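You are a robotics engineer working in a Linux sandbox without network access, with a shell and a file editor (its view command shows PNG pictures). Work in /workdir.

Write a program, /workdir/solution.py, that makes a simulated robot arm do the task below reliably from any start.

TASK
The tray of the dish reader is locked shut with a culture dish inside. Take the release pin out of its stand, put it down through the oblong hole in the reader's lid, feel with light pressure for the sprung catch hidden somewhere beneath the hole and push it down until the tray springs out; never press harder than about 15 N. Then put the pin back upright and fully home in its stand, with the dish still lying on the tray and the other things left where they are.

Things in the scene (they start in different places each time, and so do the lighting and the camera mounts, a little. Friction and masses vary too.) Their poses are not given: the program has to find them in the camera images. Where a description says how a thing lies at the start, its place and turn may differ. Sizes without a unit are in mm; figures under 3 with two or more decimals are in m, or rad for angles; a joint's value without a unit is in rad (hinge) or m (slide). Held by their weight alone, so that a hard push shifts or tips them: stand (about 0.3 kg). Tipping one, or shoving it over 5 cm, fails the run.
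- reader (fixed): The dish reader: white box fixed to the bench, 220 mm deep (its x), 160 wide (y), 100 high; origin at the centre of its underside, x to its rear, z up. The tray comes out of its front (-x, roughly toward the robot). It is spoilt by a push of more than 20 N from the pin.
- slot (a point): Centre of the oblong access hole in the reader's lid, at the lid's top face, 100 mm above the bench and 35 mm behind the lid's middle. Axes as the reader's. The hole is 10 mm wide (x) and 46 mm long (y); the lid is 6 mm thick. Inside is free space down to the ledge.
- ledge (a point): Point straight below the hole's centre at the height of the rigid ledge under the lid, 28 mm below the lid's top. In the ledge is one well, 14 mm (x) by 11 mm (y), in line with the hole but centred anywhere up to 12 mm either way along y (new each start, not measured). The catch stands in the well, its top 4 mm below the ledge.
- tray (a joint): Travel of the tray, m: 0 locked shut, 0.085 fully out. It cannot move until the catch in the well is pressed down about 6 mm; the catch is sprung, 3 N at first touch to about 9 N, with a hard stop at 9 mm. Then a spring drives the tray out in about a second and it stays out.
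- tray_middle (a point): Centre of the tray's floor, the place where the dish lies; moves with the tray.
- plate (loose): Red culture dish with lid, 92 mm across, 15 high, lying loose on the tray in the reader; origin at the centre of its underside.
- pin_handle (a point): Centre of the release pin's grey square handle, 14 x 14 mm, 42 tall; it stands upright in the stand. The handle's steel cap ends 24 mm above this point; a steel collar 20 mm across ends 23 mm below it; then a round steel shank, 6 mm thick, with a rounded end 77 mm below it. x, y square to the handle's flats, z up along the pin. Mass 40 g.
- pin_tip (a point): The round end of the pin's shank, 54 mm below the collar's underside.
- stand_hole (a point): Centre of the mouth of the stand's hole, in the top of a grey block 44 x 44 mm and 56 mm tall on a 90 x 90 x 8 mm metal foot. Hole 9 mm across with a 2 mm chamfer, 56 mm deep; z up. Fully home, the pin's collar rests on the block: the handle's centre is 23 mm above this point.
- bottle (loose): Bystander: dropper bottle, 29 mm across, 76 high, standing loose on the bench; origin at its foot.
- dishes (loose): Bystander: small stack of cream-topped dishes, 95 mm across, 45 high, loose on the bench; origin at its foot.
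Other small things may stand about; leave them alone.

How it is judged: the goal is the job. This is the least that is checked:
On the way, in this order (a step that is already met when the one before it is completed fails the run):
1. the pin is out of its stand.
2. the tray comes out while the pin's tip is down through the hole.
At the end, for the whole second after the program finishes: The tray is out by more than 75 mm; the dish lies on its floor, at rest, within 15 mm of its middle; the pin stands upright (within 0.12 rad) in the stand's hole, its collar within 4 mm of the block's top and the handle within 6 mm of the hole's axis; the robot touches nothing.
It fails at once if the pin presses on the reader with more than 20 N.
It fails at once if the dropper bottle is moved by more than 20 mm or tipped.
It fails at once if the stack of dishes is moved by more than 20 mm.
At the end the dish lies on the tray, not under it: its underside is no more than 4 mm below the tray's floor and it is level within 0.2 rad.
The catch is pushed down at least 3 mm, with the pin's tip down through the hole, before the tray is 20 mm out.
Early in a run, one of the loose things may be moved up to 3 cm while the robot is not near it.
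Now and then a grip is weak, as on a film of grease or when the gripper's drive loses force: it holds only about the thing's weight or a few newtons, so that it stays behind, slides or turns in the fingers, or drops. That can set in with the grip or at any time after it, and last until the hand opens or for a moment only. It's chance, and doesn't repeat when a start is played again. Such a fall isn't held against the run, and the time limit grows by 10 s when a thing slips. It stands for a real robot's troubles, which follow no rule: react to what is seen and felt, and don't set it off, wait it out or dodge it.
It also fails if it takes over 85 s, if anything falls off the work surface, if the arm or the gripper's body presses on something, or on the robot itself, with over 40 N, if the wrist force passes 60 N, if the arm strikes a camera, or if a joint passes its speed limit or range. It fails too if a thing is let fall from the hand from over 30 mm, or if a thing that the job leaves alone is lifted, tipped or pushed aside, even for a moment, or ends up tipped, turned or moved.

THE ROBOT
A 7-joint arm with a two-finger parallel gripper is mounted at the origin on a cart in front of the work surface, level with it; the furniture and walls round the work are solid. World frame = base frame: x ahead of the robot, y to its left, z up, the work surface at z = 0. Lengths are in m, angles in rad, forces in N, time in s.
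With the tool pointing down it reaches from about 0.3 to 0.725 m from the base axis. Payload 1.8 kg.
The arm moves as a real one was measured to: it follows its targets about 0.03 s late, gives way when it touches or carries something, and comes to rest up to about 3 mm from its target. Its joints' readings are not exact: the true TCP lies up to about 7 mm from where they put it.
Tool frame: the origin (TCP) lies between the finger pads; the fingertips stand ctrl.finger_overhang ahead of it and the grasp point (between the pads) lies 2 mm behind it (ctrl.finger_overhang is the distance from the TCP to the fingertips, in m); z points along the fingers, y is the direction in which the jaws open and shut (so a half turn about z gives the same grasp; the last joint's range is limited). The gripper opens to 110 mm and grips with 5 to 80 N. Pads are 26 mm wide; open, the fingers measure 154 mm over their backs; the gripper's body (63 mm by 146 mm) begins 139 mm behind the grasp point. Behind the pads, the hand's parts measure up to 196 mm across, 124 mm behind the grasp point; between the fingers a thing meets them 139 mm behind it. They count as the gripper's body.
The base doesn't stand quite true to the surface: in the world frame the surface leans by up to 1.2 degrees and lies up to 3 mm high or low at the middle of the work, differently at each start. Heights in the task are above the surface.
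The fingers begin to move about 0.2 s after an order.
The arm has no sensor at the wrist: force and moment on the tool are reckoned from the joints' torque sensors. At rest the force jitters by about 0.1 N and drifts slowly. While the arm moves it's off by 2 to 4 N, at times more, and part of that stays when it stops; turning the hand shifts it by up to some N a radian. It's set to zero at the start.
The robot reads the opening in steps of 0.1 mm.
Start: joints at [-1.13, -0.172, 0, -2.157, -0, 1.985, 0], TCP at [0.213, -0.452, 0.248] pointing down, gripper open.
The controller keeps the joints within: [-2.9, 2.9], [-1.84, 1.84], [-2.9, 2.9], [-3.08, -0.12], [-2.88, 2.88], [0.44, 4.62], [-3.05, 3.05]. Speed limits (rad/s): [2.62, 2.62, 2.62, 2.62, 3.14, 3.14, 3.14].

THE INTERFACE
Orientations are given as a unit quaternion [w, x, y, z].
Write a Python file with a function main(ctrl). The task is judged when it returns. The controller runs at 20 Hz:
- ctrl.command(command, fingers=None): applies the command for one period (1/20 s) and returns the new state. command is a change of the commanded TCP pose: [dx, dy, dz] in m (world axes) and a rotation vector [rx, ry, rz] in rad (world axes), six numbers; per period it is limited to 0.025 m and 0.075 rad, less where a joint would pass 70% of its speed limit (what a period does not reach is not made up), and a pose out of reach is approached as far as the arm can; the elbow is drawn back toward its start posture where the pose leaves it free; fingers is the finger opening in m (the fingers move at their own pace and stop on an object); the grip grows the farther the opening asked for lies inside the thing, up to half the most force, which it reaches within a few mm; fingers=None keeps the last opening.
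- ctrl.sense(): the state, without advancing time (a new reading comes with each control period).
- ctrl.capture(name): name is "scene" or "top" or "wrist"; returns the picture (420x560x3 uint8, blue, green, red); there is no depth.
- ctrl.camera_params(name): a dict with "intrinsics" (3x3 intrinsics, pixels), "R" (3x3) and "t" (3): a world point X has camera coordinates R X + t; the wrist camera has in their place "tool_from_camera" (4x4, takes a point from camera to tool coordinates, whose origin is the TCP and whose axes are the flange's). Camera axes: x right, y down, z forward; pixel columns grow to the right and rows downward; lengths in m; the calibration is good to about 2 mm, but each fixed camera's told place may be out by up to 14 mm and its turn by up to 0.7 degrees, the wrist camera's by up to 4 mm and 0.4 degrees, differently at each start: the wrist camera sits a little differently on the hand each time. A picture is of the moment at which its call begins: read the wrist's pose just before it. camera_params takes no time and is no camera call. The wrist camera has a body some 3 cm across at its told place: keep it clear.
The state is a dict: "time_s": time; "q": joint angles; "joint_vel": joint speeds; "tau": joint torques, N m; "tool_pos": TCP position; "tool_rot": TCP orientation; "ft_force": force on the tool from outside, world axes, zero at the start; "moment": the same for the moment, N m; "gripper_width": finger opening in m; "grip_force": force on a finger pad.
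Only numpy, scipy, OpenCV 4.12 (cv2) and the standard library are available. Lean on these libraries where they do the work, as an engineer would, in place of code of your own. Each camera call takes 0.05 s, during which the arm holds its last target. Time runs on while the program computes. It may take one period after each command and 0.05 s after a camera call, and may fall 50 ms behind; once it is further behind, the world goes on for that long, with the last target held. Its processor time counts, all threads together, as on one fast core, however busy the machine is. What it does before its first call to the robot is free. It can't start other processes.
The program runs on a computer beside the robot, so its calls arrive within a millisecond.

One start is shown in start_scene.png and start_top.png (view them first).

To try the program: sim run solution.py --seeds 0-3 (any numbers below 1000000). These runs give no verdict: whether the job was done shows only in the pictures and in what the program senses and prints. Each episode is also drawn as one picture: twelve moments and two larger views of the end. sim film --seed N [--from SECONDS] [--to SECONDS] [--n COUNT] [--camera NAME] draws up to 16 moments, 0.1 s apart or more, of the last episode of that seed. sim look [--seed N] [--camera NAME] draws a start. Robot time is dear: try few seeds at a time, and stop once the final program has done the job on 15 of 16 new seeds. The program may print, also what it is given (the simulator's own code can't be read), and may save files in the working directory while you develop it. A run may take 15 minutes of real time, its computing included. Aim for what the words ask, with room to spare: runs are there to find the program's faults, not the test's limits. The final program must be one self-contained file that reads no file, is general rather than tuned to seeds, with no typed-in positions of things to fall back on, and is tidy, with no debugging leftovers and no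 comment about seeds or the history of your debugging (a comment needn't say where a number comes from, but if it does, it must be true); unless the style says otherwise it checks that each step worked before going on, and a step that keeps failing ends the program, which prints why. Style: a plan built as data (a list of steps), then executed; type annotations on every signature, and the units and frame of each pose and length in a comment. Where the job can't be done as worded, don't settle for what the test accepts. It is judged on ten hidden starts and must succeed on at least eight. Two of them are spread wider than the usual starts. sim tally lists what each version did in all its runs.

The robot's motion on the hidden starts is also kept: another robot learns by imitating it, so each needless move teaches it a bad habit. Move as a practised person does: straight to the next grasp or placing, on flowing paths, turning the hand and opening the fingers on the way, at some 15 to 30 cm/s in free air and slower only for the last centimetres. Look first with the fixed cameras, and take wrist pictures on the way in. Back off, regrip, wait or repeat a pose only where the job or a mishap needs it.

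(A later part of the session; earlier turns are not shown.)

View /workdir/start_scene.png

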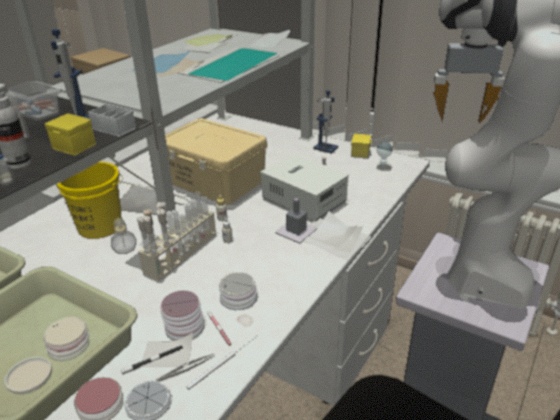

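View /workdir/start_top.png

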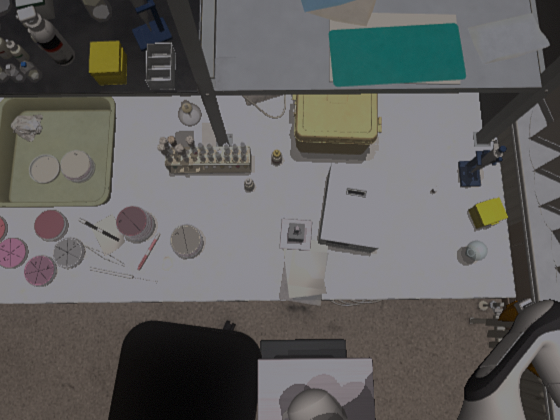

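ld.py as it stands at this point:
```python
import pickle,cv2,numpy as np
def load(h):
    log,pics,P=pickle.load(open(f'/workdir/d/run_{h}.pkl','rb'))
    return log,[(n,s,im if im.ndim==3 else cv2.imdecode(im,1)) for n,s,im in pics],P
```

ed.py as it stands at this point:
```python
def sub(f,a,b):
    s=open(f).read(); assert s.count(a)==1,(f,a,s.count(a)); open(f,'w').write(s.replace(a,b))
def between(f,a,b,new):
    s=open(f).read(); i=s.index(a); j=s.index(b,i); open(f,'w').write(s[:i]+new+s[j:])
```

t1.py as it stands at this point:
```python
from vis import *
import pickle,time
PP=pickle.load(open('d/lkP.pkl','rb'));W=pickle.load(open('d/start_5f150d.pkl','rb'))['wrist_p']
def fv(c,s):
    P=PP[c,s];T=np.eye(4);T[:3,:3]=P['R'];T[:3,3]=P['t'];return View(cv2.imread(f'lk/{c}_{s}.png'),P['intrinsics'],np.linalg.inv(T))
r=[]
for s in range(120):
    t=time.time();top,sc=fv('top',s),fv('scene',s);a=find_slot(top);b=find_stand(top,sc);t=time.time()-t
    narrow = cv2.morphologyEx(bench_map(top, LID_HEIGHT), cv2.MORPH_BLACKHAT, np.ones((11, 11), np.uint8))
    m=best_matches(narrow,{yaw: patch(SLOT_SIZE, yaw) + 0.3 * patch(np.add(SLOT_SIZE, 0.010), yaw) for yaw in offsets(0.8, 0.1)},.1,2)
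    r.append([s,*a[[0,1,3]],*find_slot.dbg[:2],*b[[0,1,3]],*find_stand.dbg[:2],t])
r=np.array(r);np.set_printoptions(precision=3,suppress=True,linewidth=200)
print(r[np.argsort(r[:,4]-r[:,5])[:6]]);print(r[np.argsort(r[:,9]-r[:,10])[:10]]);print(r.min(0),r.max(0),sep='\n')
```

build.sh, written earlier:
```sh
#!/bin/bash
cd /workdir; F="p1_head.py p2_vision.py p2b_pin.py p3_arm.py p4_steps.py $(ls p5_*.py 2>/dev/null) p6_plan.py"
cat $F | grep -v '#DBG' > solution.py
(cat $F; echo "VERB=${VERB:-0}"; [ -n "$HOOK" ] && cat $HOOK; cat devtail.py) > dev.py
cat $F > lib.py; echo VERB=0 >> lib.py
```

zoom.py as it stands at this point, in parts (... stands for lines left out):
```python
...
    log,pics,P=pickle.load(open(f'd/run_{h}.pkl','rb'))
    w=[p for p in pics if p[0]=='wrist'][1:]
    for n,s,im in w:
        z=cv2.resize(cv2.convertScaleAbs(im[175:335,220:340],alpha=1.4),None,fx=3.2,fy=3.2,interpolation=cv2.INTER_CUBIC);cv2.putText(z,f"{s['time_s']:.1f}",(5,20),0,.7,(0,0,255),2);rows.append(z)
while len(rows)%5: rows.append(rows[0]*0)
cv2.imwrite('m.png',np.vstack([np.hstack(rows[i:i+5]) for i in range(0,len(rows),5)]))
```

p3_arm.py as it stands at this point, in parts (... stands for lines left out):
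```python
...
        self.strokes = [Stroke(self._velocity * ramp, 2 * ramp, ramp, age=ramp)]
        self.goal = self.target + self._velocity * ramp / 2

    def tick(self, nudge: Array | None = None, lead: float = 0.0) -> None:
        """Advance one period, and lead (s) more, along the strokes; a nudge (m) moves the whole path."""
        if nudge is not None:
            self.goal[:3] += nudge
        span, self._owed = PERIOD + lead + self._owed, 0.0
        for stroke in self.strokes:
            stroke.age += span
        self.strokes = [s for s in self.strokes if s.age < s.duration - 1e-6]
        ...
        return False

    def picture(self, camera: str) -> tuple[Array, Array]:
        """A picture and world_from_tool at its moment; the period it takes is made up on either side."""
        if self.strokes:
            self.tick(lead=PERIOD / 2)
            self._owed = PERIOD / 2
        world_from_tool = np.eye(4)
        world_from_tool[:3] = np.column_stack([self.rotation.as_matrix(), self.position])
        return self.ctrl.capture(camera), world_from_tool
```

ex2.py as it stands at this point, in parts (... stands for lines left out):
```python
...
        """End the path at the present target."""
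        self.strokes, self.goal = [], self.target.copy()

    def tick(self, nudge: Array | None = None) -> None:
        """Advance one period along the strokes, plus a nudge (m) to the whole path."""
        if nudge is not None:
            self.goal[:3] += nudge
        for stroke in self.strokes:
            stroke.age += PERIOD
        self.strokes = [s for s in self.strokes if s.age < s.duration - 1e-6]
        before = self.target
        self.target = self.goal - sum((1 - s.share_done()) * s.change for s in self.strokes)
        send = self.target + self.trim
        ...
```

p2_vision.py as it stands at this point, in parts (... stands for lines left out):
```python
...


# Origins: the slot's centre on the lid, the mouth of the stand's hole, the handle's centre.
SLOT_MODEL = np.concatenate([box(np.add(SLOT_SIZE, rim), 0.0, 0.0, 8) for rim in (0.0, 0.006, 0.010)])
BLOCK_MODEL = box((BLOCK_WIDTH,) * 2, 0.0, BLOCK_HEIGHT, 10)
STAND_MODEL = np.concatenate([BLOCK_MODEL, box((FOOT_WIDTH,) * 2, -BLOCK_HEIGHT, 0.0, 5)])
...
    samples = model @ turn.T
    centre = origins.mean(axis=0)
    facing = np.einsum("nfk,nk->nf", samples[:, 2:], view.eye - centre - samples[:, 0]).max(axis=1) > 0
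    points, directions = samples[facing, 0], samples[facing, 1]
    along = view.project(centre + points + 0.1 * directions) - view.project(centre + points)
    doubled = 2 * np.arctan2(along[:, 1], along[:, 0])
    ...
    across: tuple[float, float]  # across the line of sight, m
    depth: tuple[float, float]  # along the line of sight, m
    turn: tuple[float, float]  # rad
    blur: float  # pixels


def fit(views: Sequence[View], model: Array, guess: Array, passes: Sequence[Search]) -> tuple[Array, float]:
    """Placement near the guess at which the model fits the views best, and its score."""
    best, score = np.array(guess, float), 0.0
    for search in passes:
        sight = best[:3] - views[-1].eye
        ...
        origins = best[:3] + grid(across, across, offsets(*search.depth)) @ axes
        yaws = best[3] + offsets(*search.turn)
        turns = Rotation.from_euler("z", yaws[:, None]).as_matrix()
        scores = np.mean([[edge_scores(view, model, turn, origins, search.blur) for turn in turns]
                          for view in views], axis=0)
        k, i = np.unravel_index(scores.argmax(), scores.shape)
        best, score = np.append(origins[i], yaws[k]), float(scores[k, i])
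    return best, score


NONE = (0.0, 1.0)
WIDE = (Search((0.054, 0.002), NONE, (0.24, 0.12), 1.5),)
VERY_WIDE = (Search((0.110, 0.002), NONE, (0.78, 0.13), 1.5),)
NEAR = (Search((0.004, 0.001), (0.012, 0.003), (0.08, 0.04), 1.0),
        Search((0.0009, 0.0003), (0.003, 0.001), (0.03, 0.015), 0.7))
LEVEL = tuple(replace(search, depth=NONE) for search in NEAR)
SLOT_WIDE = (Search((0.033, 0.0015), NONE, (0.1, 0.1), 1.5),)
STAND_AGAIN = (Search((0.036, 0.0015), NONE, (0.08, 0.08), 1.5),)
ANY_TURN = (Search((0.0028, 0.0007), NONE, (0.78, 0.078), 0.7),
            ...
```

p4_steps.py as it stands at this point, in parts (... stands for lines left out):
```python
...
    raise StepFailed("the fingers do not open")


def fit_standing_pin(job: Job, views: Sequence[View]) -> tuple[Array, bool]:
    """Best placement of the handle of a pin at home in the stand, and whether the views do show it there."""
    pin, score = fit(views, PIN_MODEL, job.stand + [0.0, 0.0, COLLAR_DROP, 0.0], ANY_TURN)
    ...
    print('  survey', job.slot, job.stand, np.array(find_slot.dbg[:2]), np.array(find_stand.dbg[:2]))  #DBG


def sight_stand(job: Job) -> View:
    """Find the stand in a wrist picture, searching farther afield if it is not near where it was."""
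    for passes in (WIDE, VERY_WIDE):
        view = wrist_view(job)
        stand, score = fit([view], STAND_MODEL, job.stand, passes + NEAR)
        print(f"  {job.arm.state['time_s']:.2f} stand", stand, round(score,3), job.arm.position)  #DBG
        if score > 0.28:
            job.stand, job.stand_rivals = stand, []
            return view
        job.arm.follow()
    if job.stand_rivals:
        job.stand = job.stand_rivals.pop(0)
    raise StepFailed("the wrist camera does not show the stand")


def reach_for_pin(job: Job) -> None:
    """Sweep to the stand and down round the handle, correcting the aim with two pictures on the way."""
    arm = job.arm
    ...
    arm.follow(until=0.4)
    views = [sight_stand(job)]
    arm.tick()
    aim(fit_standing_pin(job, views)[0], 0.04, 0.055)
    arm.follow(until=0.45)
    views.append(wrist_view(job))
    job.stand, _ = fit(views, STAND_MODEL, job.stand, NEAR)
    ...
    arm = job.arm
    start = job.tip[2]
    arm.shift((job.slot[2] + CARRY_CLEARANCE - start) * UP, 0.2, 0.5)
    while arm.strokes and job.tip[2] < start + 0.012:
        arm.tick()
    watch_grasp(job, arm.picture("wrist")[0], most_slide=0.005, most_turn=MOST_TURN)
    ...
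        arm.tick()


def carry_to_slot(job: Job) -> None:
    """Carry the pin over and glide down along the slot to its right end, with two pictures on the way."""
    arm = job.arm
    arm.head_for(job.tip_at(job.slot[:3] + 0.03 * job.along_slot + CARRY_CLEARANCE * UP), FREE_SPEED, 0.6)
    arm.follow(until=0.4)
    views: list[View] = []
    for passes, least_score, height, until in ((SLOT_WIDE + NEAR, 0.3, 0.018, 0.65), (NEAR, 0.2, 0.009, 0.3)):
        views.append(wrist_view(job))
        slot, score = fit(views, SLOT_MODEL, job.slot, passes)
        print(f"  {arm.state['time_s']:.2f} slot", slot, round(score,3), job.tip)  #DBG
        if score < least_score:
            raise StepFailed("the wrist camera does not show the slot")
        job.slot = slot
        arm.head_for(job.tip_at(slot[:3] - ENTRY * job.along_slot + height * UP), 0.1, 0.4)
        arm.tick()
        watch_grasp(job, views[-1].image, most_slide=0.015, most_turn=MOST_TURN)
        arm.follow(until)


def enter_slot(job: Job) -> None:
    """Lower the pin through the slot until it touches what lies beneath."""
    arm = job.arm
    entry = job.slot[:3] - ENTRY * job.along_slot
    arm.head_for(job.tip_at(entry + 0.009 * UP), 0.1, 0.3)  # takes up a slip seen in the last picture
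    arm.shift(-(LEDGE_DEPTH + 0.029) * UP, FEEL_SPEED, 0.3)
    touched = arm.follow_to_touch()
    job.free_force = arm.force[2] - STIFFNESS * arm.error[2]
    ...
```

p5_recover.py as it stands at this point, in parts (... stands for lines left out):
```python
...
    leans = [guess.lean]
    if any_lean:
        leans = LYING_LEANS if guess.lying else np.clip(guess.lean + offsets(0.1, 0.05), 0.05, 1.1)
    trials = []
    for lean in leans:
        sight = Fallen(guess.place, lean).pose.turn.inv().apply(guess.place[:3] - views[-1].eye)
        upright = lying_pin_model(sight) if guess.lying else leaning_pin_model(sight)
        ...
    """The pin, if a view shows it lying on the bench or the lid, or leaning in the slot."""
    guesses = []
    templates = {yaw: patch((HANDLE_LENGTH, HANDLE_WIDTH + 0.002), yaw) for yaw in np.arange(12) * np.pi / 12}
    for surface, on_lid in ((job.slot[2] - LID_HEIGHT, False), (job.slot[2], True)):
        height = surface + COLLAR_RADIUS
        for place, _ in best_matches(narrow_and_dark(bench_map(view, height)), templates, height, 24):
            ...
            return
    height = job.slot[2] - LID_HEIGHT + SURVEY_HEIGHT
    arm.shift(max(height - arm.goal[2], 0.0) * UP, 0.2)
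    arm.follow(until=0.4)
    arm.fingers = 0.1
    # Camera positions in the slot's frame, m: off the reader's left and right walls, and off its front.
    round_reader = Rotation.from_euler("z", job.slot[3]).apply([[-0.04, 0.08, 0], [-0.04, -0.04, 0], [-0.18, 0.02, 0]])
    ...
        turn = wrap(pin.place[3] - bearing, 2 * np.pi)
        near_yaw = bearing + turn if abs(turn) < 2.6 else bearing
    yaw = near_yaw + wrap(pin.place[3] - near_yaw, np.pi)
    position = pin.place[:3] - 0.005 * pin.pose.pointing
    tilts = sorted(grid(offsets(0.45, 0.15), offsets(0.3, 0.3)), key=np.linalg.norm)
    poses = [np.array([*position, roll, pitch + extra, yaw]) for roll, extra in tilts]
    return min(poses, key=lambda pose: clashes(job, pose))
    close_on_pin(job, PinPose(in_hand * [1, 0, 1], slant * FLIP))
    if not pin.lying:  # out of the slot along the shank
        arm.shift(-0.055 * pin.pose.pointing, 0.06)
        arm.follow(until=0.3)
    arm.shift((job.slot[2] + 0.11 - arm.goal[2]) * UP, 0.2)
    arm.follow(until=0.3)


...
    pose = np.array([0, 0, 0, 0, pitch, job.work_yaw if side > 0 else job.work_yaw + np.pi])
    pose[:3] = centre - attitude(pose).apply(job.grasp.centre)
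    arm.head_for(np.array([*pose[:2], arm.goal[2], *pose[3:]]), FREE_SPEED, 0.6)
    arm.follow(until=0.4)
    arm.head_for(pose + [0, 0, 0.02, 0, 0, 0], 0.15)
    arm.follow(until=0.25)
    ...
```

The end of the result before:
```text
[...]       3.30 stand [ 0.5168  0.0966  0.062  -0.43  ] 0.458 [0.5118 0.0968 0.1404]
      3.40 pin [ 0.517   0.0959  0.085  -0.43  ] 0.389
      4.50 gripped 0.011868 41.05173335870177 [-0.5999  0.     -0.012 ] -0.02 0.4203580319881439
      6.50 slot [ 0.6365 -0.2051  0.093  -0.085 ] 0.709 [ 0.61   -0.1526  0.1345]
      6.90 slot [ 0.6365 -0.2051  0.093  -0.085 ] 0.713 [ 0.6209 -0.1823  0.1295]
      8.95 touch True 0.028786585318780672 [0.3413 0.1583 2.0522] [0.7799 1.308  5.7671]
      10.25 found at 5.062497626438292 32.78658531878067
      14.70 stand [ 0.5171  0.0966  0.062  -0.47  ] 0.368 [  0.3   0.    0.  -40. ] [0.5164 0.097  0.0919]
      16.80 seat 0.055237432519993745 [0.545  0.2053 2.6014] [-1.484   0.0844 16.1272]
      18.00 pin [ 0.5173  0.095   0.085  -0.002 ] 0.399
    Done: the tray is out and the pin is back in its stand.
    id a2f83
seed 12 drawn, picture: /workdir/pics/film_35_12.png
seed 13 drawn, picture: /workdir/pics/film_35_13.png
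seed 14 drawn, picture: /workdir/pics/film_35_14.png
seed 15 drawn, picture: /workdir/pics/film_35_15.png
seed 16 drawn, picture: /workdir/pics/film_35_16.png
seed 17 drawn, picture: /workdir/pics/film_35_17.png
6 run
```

```bash
cd /workdir; grep -A22 '^seed 16' o1.txt | tail -14; python3 - <<'E'
from ld import *
o=[]
for h,a,b in (('d954f',3,8),('d954f',16,17.1),('ec1e0',6.6,7.1)):
  log,pics,P=load(h)
  for n,s,im in pics:
    if n=='wrist' and a<s['time_s']<b:
        z=cv2.resize(cv2.convertScaleAbs(im[80:320,200:360],alpha=1.2),None,fx=2.3,fy=2.3,interpolation=cv2.INTER_CUBIC);cv2.putText(z,f"{s['time_s']:.1f}",(5,20),0,.7,(0,0,255),2);o.append(z)
while len(o)%5:o.append(o[0]*0)
cv2.imwrite('m.png',np.vstack([np.hstack(o[i:i+5]) for i in range(0,len(o),5)]))
for s,c,f in log:
    if 8.8<s['time_s']<10.9: print(round(s['time_s'],2),round(s['grip_force'],1),s['ft_force'].round(1),(s['tool_pos']*1e3).round(1))
E
```

View /workdir/m.png

```text
      7.10 grasp [-0.596  -0.     -0.5048] -0.008 [-1.212   0.     76.4928] 0.42
      9.00 touch True 0.026884020410369316 [0.1448 0.3232 2.4549] [-2.5357  0.1745  6.6418]
      9.50 grasp [-0.596   0.      0.5048] 0.008 [ 0.02    0.     77.5023] 0.349
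      10.35 grasp [-0.5998  0.      0.0144] 0.024 [ 1.248   0.     76.9922] 0.377
      10.35 found at -6.799491486462007 27.13488465221435
      10.80 red 0.064 8.8 7.5 9.2
      10.90 red 0.189 8.7 7.6 8.7
      11.00 red 0.273 8.7 7.6 8.5
      11.10 red 0.345 8.7 7.5 8.5
      11.20 red 0.4 8.7 7.5 8.4
--
seed 16 drawn, picture: /workdir/pics/film_35_16.png
seed 17 drawn, picture: /workdir/pics/film_35_17.png
6 run
8.85 40.0 [-2.2  0.2  1.5] [ 619.8 -176.5  148.3]
8.9 40.0 [-2.2  0.   5.4] [ 619.8 -176.6  146.8]
8.95 40.0 [-2.4  0.2  5.8] [ 619.9 -176.6  146.2]
9.0 40.0 [-2.5  0.2  6.6] [ 619.8 -176.5  146.1]
9.05 40.0 [-2.7  0.1  6.4] [ 619.8 -176.5  145.9]
9.1 40.0 [-2.7 -0.3  6.1] [ 619.8 -176.5  145.8]
9.15 40.0 [-2.8 -0.9  5.8] [ 620.  -176.2  145.9]
9.2 40.0 [-2.4 -1.4  5.6] [ 620.1 -176.   145.9]
9.25 40.0 [-2.3 -1.1  5. ] [ 620.4 -175.6  145.9]
9.3 40.0 [-1.7 -1.4  5.3] [ 620.7 -174.9  146. ]
9.35 40.0 [-1.7 -1.5  5.3] [ 621.  -174.1  145.9]
9.4 40.0 [-2.2 -2.4  5.1] [ 621.1 -173.7  145.9]
9.45 40.0 [-2.4 -2.4  5.1] [ 621.1 -173.6  145.9]
9.5 40.0 [-2.7 -3.   5.1] [ 621.1 -173.5  145.9]
9.6 40.0 [-3.1 -3.6  5.3] [ 621.1 -173.4  145.9]
9.65 40.0 [-3.4 -3.9  5.2] [ 621.1 -173.3  145.9]
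9.7 40.0 [-3.7 -4.   5.2] [ 621.2 -172.8  145.9]
9.75 40.0 [-3.1 -4.5  5. ] [ 621.3 -172.3  145.9]
9.8 40.0 [-3.2 -4.4  5.1] [ 621.3 -171.8  145.9]
9.85 40.0 [-3.3 -5.4  5.3] [ 621.4 -171.4  145.8]
9.9 40.0 [-3.1 -3.9  5.6] [ 621.3 -171.5  145.9]
9.95 40.0 [-2.1 -2.5  5.5] [ 621.2 -172.   145.9]
10.0 40.0 [-2.5 -2.7  6.4] [ 621.2 -171.9  145.7]
10.05 40.0 [-2.5 -2.5  7.2] [ 621.2 -171.9  145.6]
10.1 40.0 [-2.3 -2.2  7.6] [ 621.2 -171.9  145.4]
10.15 40.0 [-2.  -2.2  7.5] [ 621.1 -171.9  145. ]
10.2 40.0 [-2.1 -2.2  7.6] [ 621.1 -171.9  144.5]
10.25 40.0 [-2.3 -2.3  7.5] [ 621.1 -172.   143.8]
10.3 40.0 [-2.4 -2.3  8.1] [ 621.2 -172.   143.2]
10.35 40.0 [-2.3 -1.7  8.2] [ 621.2 -172.   142.6]
10.45 40.0 [-2.2 -1.3  8.5] [ 621.2 -172.1  142. ]
10.5 40.0 [-2.2 -1.2  9.1] [ 621.2 -172.1  141.8]
10.55 40.0 [-2.4 -1.   8.5] [ 621.2 -172.1  141.4]
10.6 40.0 [-2.6 -1.5  9.8] [ 621.2 -172.1  140.9]
10.65 40.0 [-1.6 -1.9  8.7] [ 621.2 -172.2  140.1]
10.7 40.0 [-2.  -1.6  8.8] [ 621.2 -172.3  138.9]
10.75 40.0 [-1.7 -1.9  8.9] [ 621.2 -172.3  137.6]
10.8 40.0 [-2.8 -1.5 11.2] [ 621.4 -172.4  137.1]
```

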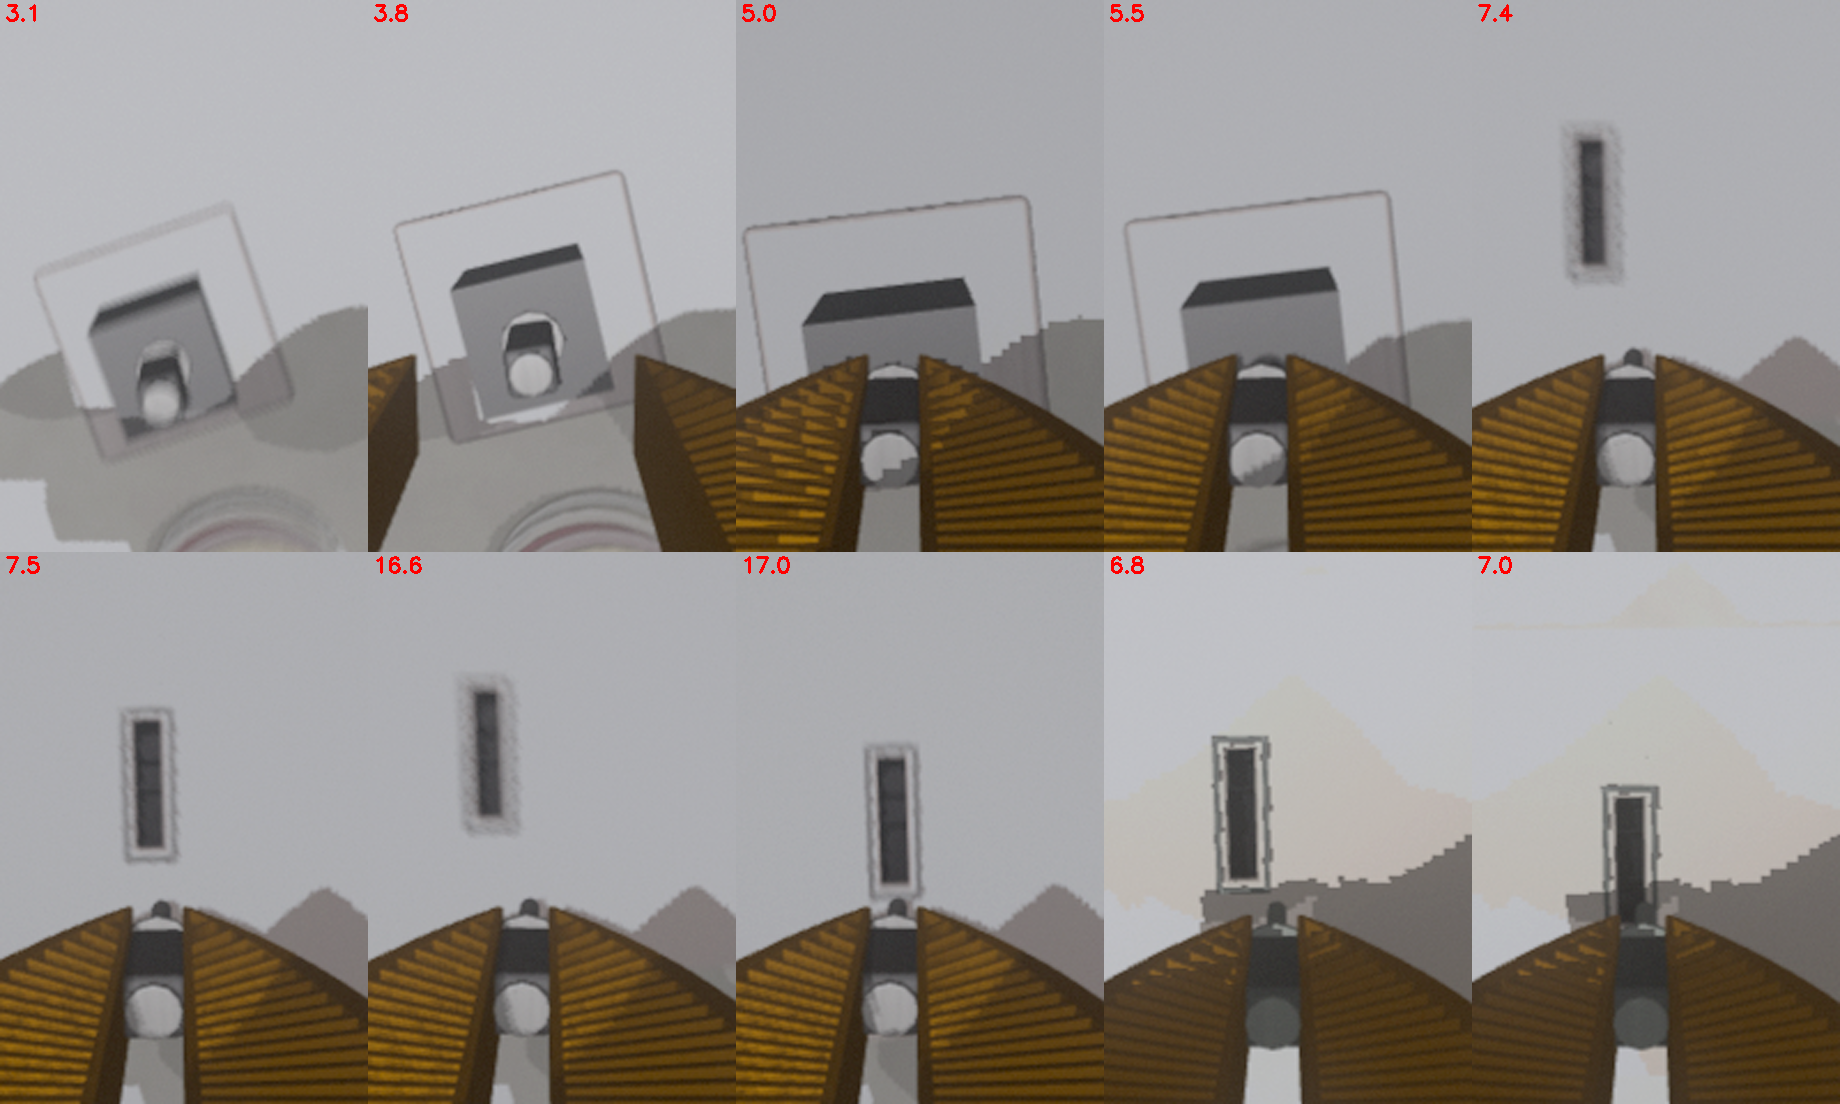

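```bash
cd /workdir; python3 - <<'E'
from ed import *
between('p3_arm.py','    def tick(self','        for stroke in self.strokes:','''    def tick(self, nudge: Array | None = None) -> None:
        """Advance one period along the strokes; a nudge (m) moves the whole path."""
        if nudge is not None:
            self.goal[:3] += nudge
        made_up = min(self._owed, PERIOD / 3)
        self._owed -= made_up
        span = PERIOD + made_up
''')
sub('p3_arm.py','''its moment; the period it takes is made up on either side."""
        if self.strokes:
            self.tick(lead=PERIOD / 2)
            self._owed = PERIOD / 2
''','''its moment; the path makes up the period lost."""
        self._owed = PERIOD if self.strokes else 0.0
''')
sub('p2_vision.py','''SLOT_MODEL = np.concatenate([box(np.add(SLOT_SIZE, rim), 0.0, 0.0, 8) for rim in (0.0, 0.006, 0.010)])''','''SLOT_MODEL = np.concatenate([box(SLOT_SIZE, 0.0, 0.0, 12),  # the hole, then the thin frame round it
                             *(box(np.add(SLOT_SIZE, rim), 0.0, 0.0, 6) for rim in (0.006, 0.010))])''')
sub('p2_vision.py','''    points, directions =''','''    if not facing.any():
        return np.zeros(len(origins))
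    points, directions =''')
sub('p2_vision.py','''def fit(views''','''def unmasked(view: View, model: Array, place: Array) -> Array:
    """The model without the faces of the samples masked at a placement, lest a fit gain by creeping out of the mask."""
    pixels = np.float32(view.project(place[:3] + Rotation.from_euler("z", place[3]).apply(model[:, 0])))
    model = model.copy()
    model[cv2.remap(view.hidden, pixels[None], None, cv2.INTER_NEAREST)[0] > 0, 2:] = 0.0
    return model


def fit(views''')
sub('p2_vision.py','''        scores = np.mean([[edge_scores(view, model, turn, origins, search.blur) for turn in turns]
                          for view in views], axis=0)
''','''        models = [unmasked(view, model, best) if search.depth != NONE else model for view in views]
        scores = np.mean([[edge_scores(view, seen, turn, origins, search.blur) for turn in turns]
                          for view, seen in zip(views, models)], axis=0)
''')
sub('p2_vision.py','NONE = (0.0, 1.0)\n','')
sub('p2_vision.py','''    blur: float  # pixels

''','''    blur: float  # pixels


NONE = (0.0, 1.0)  # no search along an axis

''')
between('p4_steps.py','def sight_stand','def reach_for_pin','''def sight_stand(job: Job) -> View:
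    """Find the stand in a wrist picture; failing that, turn to the next likeliest place for it."""
    try:
        job.stand, view = sight(job, STAND_MODEL, job.stand, WIDE, "stand")
    except StepFailed:
        if job.stand_rivals:
            job.stand = job.stand_rivals.pop(0)
        raise
    job.stand_rivals = []
    return view


''')
s=open('p4_steps.py').read(); i=s.index('def sight_stand'); j=s.index('def reach_for_pin'); blk=s[i:j]; s=s[:i]+s[j:]
s=s.replace('def fit_standing_pin','''def sight(job: Job, model: Array, guess: Array, reach: Sequence[Search], name: str) -> tuple[Array, View]:
    """Placement of a thing from a wrist picture on the move or, failing that, a wider search from rest."""
    for passes in (reach, VERY_WIDE):
        view = wrist_view(job)
        place, score = fit([view], model, guess, (*passes, *NEAR))
        print(f"  {job.arm.state['time_s']:.2f} {name}", place, round(score,3), job.arm.position)  #DBG
        if score > 0.28:
            return place, view
        job.arm.follow()
    raise StepFailed(f"the wrist camera does not show the {name}")


'''+blk+'def fit_standing_pin');open('p4_steps.py','w').write(s)
between('p4_steps.py','def carry_to_slot','def enter_slot','''def carry_to_slot(job: Job) -> None:
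    """Carry the pin over and glide down along the slot to its right end, with two pictures on the way."""
    arm = job.arm

    def aim(view: View, above: float) -> None:
        """Check the grasp, and head for a height (m) above the place where the pin goes in."""
        watch_grasp(job, view.image, most_slide=0.015, most_turn=MOST_TURN)
        arm.head_for(job.tip_at(job.slot[:3] - ENTRY * job.along_slot + above * UP), 0.1, 0.4)

    arm.head_for(job.tip_at(job.slot[:3] + 0.035 * job.along_slot + CARRY_CLEARANCE * UP), FREE_SPEED, 0.6)
    arm.follow(until=0.3)
    job.slot, first = sight(job, SLOT_MODEL, job.slot, SLOT_WIDE, "slot")
    aim(first, 0.018)
    arm.follow(until=0.6)
    second = wrist_view(job)
    job.slot, _ = fit([first, second], SLOT_MODEL, job.slot, NEAR)
    print(f"  {arm.state['time_s']:.2f} slot", job.slot, round(_,3), job.tip)  #DBG
    aim(second, 0.009)
    arm.follow(until=0.3)


''')
sub('p4_steps.py','''    entry = job.slot[:3] - ENTRY * job.along_slot
    arm.head_for(job.tip_at(entry + 0.009 * UP), 0.1, 0.3)  # takes up a slip seen in the last picture
''','')
sub('p4_steps.py','''    arm.follow(until=0.4)
    views = [sight''','''    arm.follow(until=0.3)
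    views = [sight''')
sub('p4_steps.py','''    aim(fit_standing_pin(job, views)[0], 0.04, 0.055)
    arm.follow(until=0.45)''','''    aim(fit_standing_pin(job, views)[0], 0.04, 0.055)
    arm.follow(until=0.4)''')
sub('p4_steps.py','start + 0.012','start + 0.015')
sub('p2_vision.py','Search((0.033, 0.0015), NONE, (0.1, 0.1), 1.5)','Search((0.039, 0.0015), NONE, (0.16, 0.08), 1.5)')
sub('p5_recover.py','''    trials = []
    for lean in leans:''','''    if guess.lying:  # its height is that of the surface
        passes = [replace(search, depth=NONE) for search in passes]
    trials = []
    for lean in leans:''')
sub('p5_recover.py','''    for surface, on_lid in ((job.slot[2] - LID_HEIGHT, False), (job.slot[2], True)):''','''    bench = (job.slot[2] - LID_HEIGHT + job.stand[2] - FOOT_HEIGHT - BLOCK_HEIGHT) / 2
    for surface, on_lid in ((bench, False), (job.slot[2], True)):''')
sub('p5_recover.py','''    position = pin.place[:3] - 0.005 * pin.pose.pointing
''','''    square_on = pin.lying and pitch == 0.0
    position = pin.place[:3] - (0.0 if square_on else 0.005) * pin.pose.pointing  # slanting pads would meet the collar
''')
E
./build.sh; sed -i "s/^for rims in.*/for rims in (0,):/; s/    M=np.concatenate.*/    M=SLOT_MODEL/" t8.py; python3 t8.py; cp lib.py vis.py; python3 t1.py | sed -n '1,3p;17,18p'; sim run dev.py --seeds 15-20 > o1.txt; grep -v ' red \| grasp' o1.txt
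```

```text
   [ -2.  -2.   1. -12.  -3.  -6.  -3.   3.] 0.687 0.559
   [-11. -12. -15. -15. -15.  -7. -15. -15.] 0.263 0.216
   [-1.  2.  0.  2.  5.  2.  0.  0.] 0.453 0.365
seed 15: ran (20.25 s, 0.15 s of it while the program computed)
  peaks (forces smoothed over 0.04 s; joint_speed as a share of its limit): {'wrist_N': 8.76, 'joint_speed': 0.36}
  printed:
      survey [ 0.625  -0.1175  0.1    -0.3   ] [0.4565 0.2635 0.064  0.    ] [1.6087 1.1217] [1.4983 1.1283]
      3.20 stand [0.4553 0.2648 0.061  0.055 ] 0.42 [0.4534 0.2537 0.1794]
      3.30 pin [ 0.4553  0.2636  0.084  -0.043 ] 0.378
      3.80 stand [0.4548 0.2638 0.058  0.055 ] 0.388 [0.4559 0.2635 0.144 ]
      3.90 pin [ 0.4548  0.2627  0.081  -0.083 ] 0.363
      5.00 gripped 0.012834 42.94334162361935 [0. 0. 0.] -0.02 0.38666877150535583
      7.45 slot [ 0.6269 -0.1202  0.089  -0.275 ] 0.536 [ 0.6304 -0.0777  0.2112]
      7.85 slot [ 0.6267 -0.12    0.088  -0.275 ] 0.541 [ 0.6309 -0.0994  0.1277]
      9.90 touch True 0.02865903861357838 [0.4141 0.1554 2.1792] [-2.5189 -0.1741  6.8608]
      10.75 found at -0.9764921303421972 32.65903861357838
      15.45 stand [0.4548 0.2631 0.058  0.055 ] 0.434 [ 0.  -0.7  0.   0. ] [0.4544 0.2638 0.0915]
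      17.55 seat 0.05483586856640647 [0.3121 0.1826 3.0027] [-2.4143 -2.2317 10.1974]
      18.75 pin [ 0.4548  0.2617  0.081  -0.239 ] 0.44
    Done: the tray is out and the pin is back in its stand.
    id d954f
seed 16: ran (18.88 s, 0.13 s of it while the program computed)
  peaks (forces smoothed over 0.04 s; joint_speed as a share of its limit): {'wrist_N': 9.34, 'joint_speed': 0.31}
  printed:
      survey [ 0.6125 -0.185   0.1    -0.1   ] [ 0.535  0.128  0.064 -0.36 ] [1.6236 1.0778] [1.3573 1.1014]
      2.85 stand [ 0.5439  0.1467  0.065  -0.345 ] 0.403 [0.5294 0.1168 0.1796]
      2.95 pin [ 0.5437  0.1467  0.088  -0.151 ] 0.35
      3.45 stand [ 0.5436  0.1464  0.065  -0.345 ] 0.425 [0.5406 0.1396 0.1467]
      3.55 pin [ 0.5443  0.1466  0.088  -0.305 ] 0.325
      4.65 gripped 0.011868 39.997920033638366 [0.8 0.  0. ] 0.0 0.37562188506126404
      6.75 slot [ 0.6205 -0.1649  0.101  -0.085 ] 0.739 [ 0.6122 -0.1354  0.2114]
      7.00 slot [ 0.6207 -0.1647  0.098  -0.085 ] 0.617 [ 0.6167 -0.1513  0.1344]
      9.05 touch True 0.028411165951386222 [0.1438 0.3215 2.4299] [-2.7578  0.1655  6.5325]
      10.35 found at -7.496525867442224 28.683734949523405
      14.10 stand [ 0.5436  0.1464  0.065  -0.345 ] 0.344 [0. 0. 0. 0.] [0.5436 0.1457 0.0983]
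      16.20 seat 0.055087549728451354 [ 0.5366 -0.2607  2.7521] [-4.3765 -0.6116 11.7128]
      17.40 pin [ 0.5441  0.1466  0.088  -0.015 ] 0.308
    Done: the tray is out and the pin is back in its stand.
    id ec1e0
seed 17: ran (19.46 s, 0.16 s of it while the program computed)
  peaks (forces smoothed over 0.04 s; joint_speed as a share of its limit): {'wrist_N': 8.13, 'joint_speed': 0.35}
  printed:
      survey [ 0.6175 -0.2     0.1     0.    ] [ 0.5    0.098  0.064 -0.36 ] [1.6625 0.9931] [1.6088 1.1039]
      2.70 stand [ 0.5167  0.0962  0.062  -0.43  ] 0.455 [0.4939 0.0867 0.18  ]
      2.80 pin [ 0.5167  0.0957  0.085  -0.43  ] 0.407
      3.30 stand [ 0.5168  0.0967  0.061  -0.43  ] 0.455 [0.5109 0.096  0.1446]
      3.40 pin [ 0.5168  0.096   0.084  -0.41  ] 0.386
      4.50 gripped 0.011868 43.77452677048623 [-0.5999  0.     -0.012 ] -0.02 0.4175516664981842
      6.55 slot [ 0.6363 -0.205   0.094  -0.08  ] 0.743 [ 0.6135 -0.1584  0.2114]
      6.95 slot [ 0.6366 -0.2049  0.093  -0.08  ] 0.747 [ 0.6208 -0.1809  0.1284]
      9.05 touch True 0.029524389857520095 [0.3958 0.1447 2.8141] [0.9811 0.8877 6.6733]
      10.35 found at 5.052585498460835 33.5243898575201
      14.65 stand [ 0.5168  0.0967  0.061  -0.47  ] 0.383 [  0.   0.   0. -40.] [0.5165 0.0965 0.094 ]
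      16.75 seat 0.05490992441378484 [0.5562 0.1886 2.9289] [-0.3275  0.0821 14.3363]
      17.95 pin [ 0.5173  0.0951  0.084  -0.002 ] 0.404
    Done: the tray is out and the pin is back in its stand.
    id a2f83
seed 18: ran (19.09 s, 0.19 s of it while the program computed)
  peaks (forces smoothed over 0.04 s; joint_speed as a share of its limit): {'wrist_N': 8.27, 'joint_speed': 0.37}
  printed:
      survey [ 0.6075 -0.1275  0.1    -0.3   ] [0.471 0.156 0.064 0.516] [1.6    1.0906] [1.6195 1.1209]
      2.85 stand [0.4645 0.1522 0.062  0.396 ] 0.46 [0.4663 0.1452 0.1799]
      2.95 pin [0.464  0.1519 0.085  0.612 ] 0.303
      3.65 stand [0.4647 0.1513 0.063  0.396 ] 0.462 [0.4662 0.1529 0.1396]
      3.75 pin [0.4638 0.1511 0.086  0.67  ] 0.293
      4.85 gripped 0.011868 40.000019323319975 [0.4   0.    0.004] -0.01 0.3503788411617279
      6.90 slot [ 0.6074 -0.1326  0.097  -0.245 ] 0.75 [ 0.6101 -0.0825  0.2114]
      7.30 slot [ 0.6072 -0.1323  0.095  -0.26  ] 0.702 [ 0.6127 -0.1116  0.1297]
      9.20 touch True 0.023872628583237826 [ 0.3729 -0.0651  2.4673] [ 1.7987 -1.5046  6.6089]
      9.95 found at -2.763646753079292 27.87262858323783
      14.25 stand [0.4644 0.151  0.063  0.396 ] 0.322 [-0.3 -0.3  0.   0. ] [0.4644 0.1515 0.0961]
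      16.35 seat 0.05497943737662031 [0.6186 0.3502 2.8599] [-1.5211 -0.1711 12.682 ]
      17.55 pin [ 0.4651  0.1505  0.086  -0.404 ] 0.302
    Done: the tray is out and the pin is back in its stand.
    id 4a2b0
seed 19: ran (19.26 s, 0.11 s of it while the program computed)
  peaks (forces smoothed over 0.04 s; joint_speed as a share of its limit): {'wrist_N': 7.52, 'joint_speed': 0.34}
  printed:
      survey [ 0.6175 -0.0925  0.1    -0.3   ] [ 0.556  0.227  0.064 -0.024] [1.6597 1.1087] [1.6967 1.2287]
      3.20 stand [ 0.5455  0.2198  0.06   -0.104 ] 0.407 [0.5508 0.2159 0.1792]
      3.30 pin [ 0.5452  0.2193  0.083  -0.124 ] 0.387
      3.80 stand [ 0.5448  0.2183  0.061  -0.089 ] 0.389 [0.5499 0.2206 0.1436]
      3.90 pin [ 0.5441  0.2179  0.084  -0.031 ] 0.348
      5.00 gripped 0.012143999999999999 46.353261252902286 [-0.2  0.   0. ] 0.0 0.3695857524871826
      7.05 slot [ 0.6084 -0.1055  0.092  -0.26  ] 0.572 [ 0.6232 -0.0461  0.2115]
      7.55 slot [ 0.6083 -0.1051  0.094  -0.275 ] 0.615 [ 0.6189 -0.0829  0.1243]
      9.60 touch True 0.028070939883985596 [0.4588 0.3111 2.7686] [-0.6531  2.2755  4.9185]
      10.20 found at -4.73234430400075 32.0709398839856
      14.55 stand [ 0.5448  0.2176  0.061  -0.089 ] 0.337 [ 0.  -0.7  0.   0. ] [0.5448 0.2173 0.0943]
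      16.60 seat 0.053801619799110745 [ 0.6098 -0.6376  2.5383] [-0.5492  1.8845  5.2579]
      17.80 pin [ 0.5448  0.2165  0.084  -0.227 ] 0.43
    Done: the tray is out and the pin is back in its stand.
    id db2fa
seed 20: ran (15.37 s, 0.47 s of it while the program computed)
  peaks (forces smoothed over 0.04 s; joint_speed as a share of its limit): {'wrist_N': 7.5, 'joint_speed': 0.28}
  printed:
      survey [ 0.6  -0.18  0.1   0.  ] [ 0.568   0.0585  0.064  -0.18  ] [1.6048 1.1831] [1.3097 1.0382]
      2.70 stand [ 0.5698  0.0767  0.069  -0.195 ] 0.299 [0.561  0.0478 0.1794]
      2.80 pin [0.5684 0.0762 0.092  0.079 ] 0.411
      3.30 stand [ 0.5698  0.0772  0.067  -0.195 ] 0.295 [0.5683 0.0695 0.1494]
      3.40 pin [0.5684 0.0768 0.09   0.137 ] 0.409
      4.50 gripped 0.011868 39.9966704883451 [-0.4  0.   0. ] 0.0 0.30423954129219055
      6.35 slot [ 0.6022 -0.1558  0.09    0.025 ] 0.679 [ 0.5982 -0.1364  0.2115]
      6.60 slot [ 0.6019 -0.1556  0.089   0.025 ] 0.611 [ 0.5997 -0.1457  0.1335]
      8.10 touch True 0.012016632235915217 [ 0.1795 -0.1504  2.3232] [1.023  2.2618 7.0744]
    8.1 s: could not enter the slot: the pin did not go through the slot to the ledge
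      10.30 stand [ 0.5692  0.0769  0.067  -0.18  ] 0.262 [-0.6 -0.3  0.  15. ] [0.5697 0.0765 0.0993]
      12.40 seat 0.05511263717966741 [0.3748 0.0445 2.7273] [-3.4683 -0.5683 13.7561]
      12.80 stand [ 0.5692  0.0771  0.064  -0.18  ] 0.255 [0.5693 0.0757 0.0876]
      12.80 stand [ 0.5692  0.0771  0.064  -0.18  ] 0.255 [0.5693 0.0757 0.0876]
    12.8 s: could not reach for the pin: the wrist camera does not show the stand
      12.80 stand [ 0.5692  0.0768  0.065  -0.18  ] 0.259 [0.5693 0.0757 0.0876]
      13.28 stand [ 0.5692  0.0771  0.064  -0.18  ] 0.26 [0.5694 0.0757 0.0876]
    13.3 s: could not reach for the pin: the wrist camera does not show the stand
      13.28 stand [ 0.5692  0.0771  0.064  -0.18  ] 0.262 [0.5694 0.0757 0.0876]
      13.78 stand [ 0.5692  0.0771  0.064  -0.18  ] 0.267 [0.5693 0.0759 0.0876]
    13.8 s: could not reach for the pin: the wrist camera does not show the stand
    Giving up after 3 tries to reach for the pin.
    id dd3bb
seed 15 drawn, picture: /workdir/pics/film_41_15.png
seed 16 drawn, picture: /workdir/pics/film_41_16.png
seed 17 drawn, picture: /workdir/pics/film_41_17.png
seed 18 drawn, picture: /workdir/pics/film_41_18.png
seed 19 drawn, picture: /workdir/pics/film_41_19.png
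seed 20 drawn, picture: /workdir/pics/film_41_20.png
6 run
Traceback (most recent call last):
  File "/workdir/t1.py", line 11, in <module>
    r.append([s,*a[[0,1,3]],*find_slot.dbg[:2],*b[[0,1,3]],*find_stand.dbg[:2],t])
                                                ~^^^^^^^^^
TypeError: list indices must be integers or slices, not list
```

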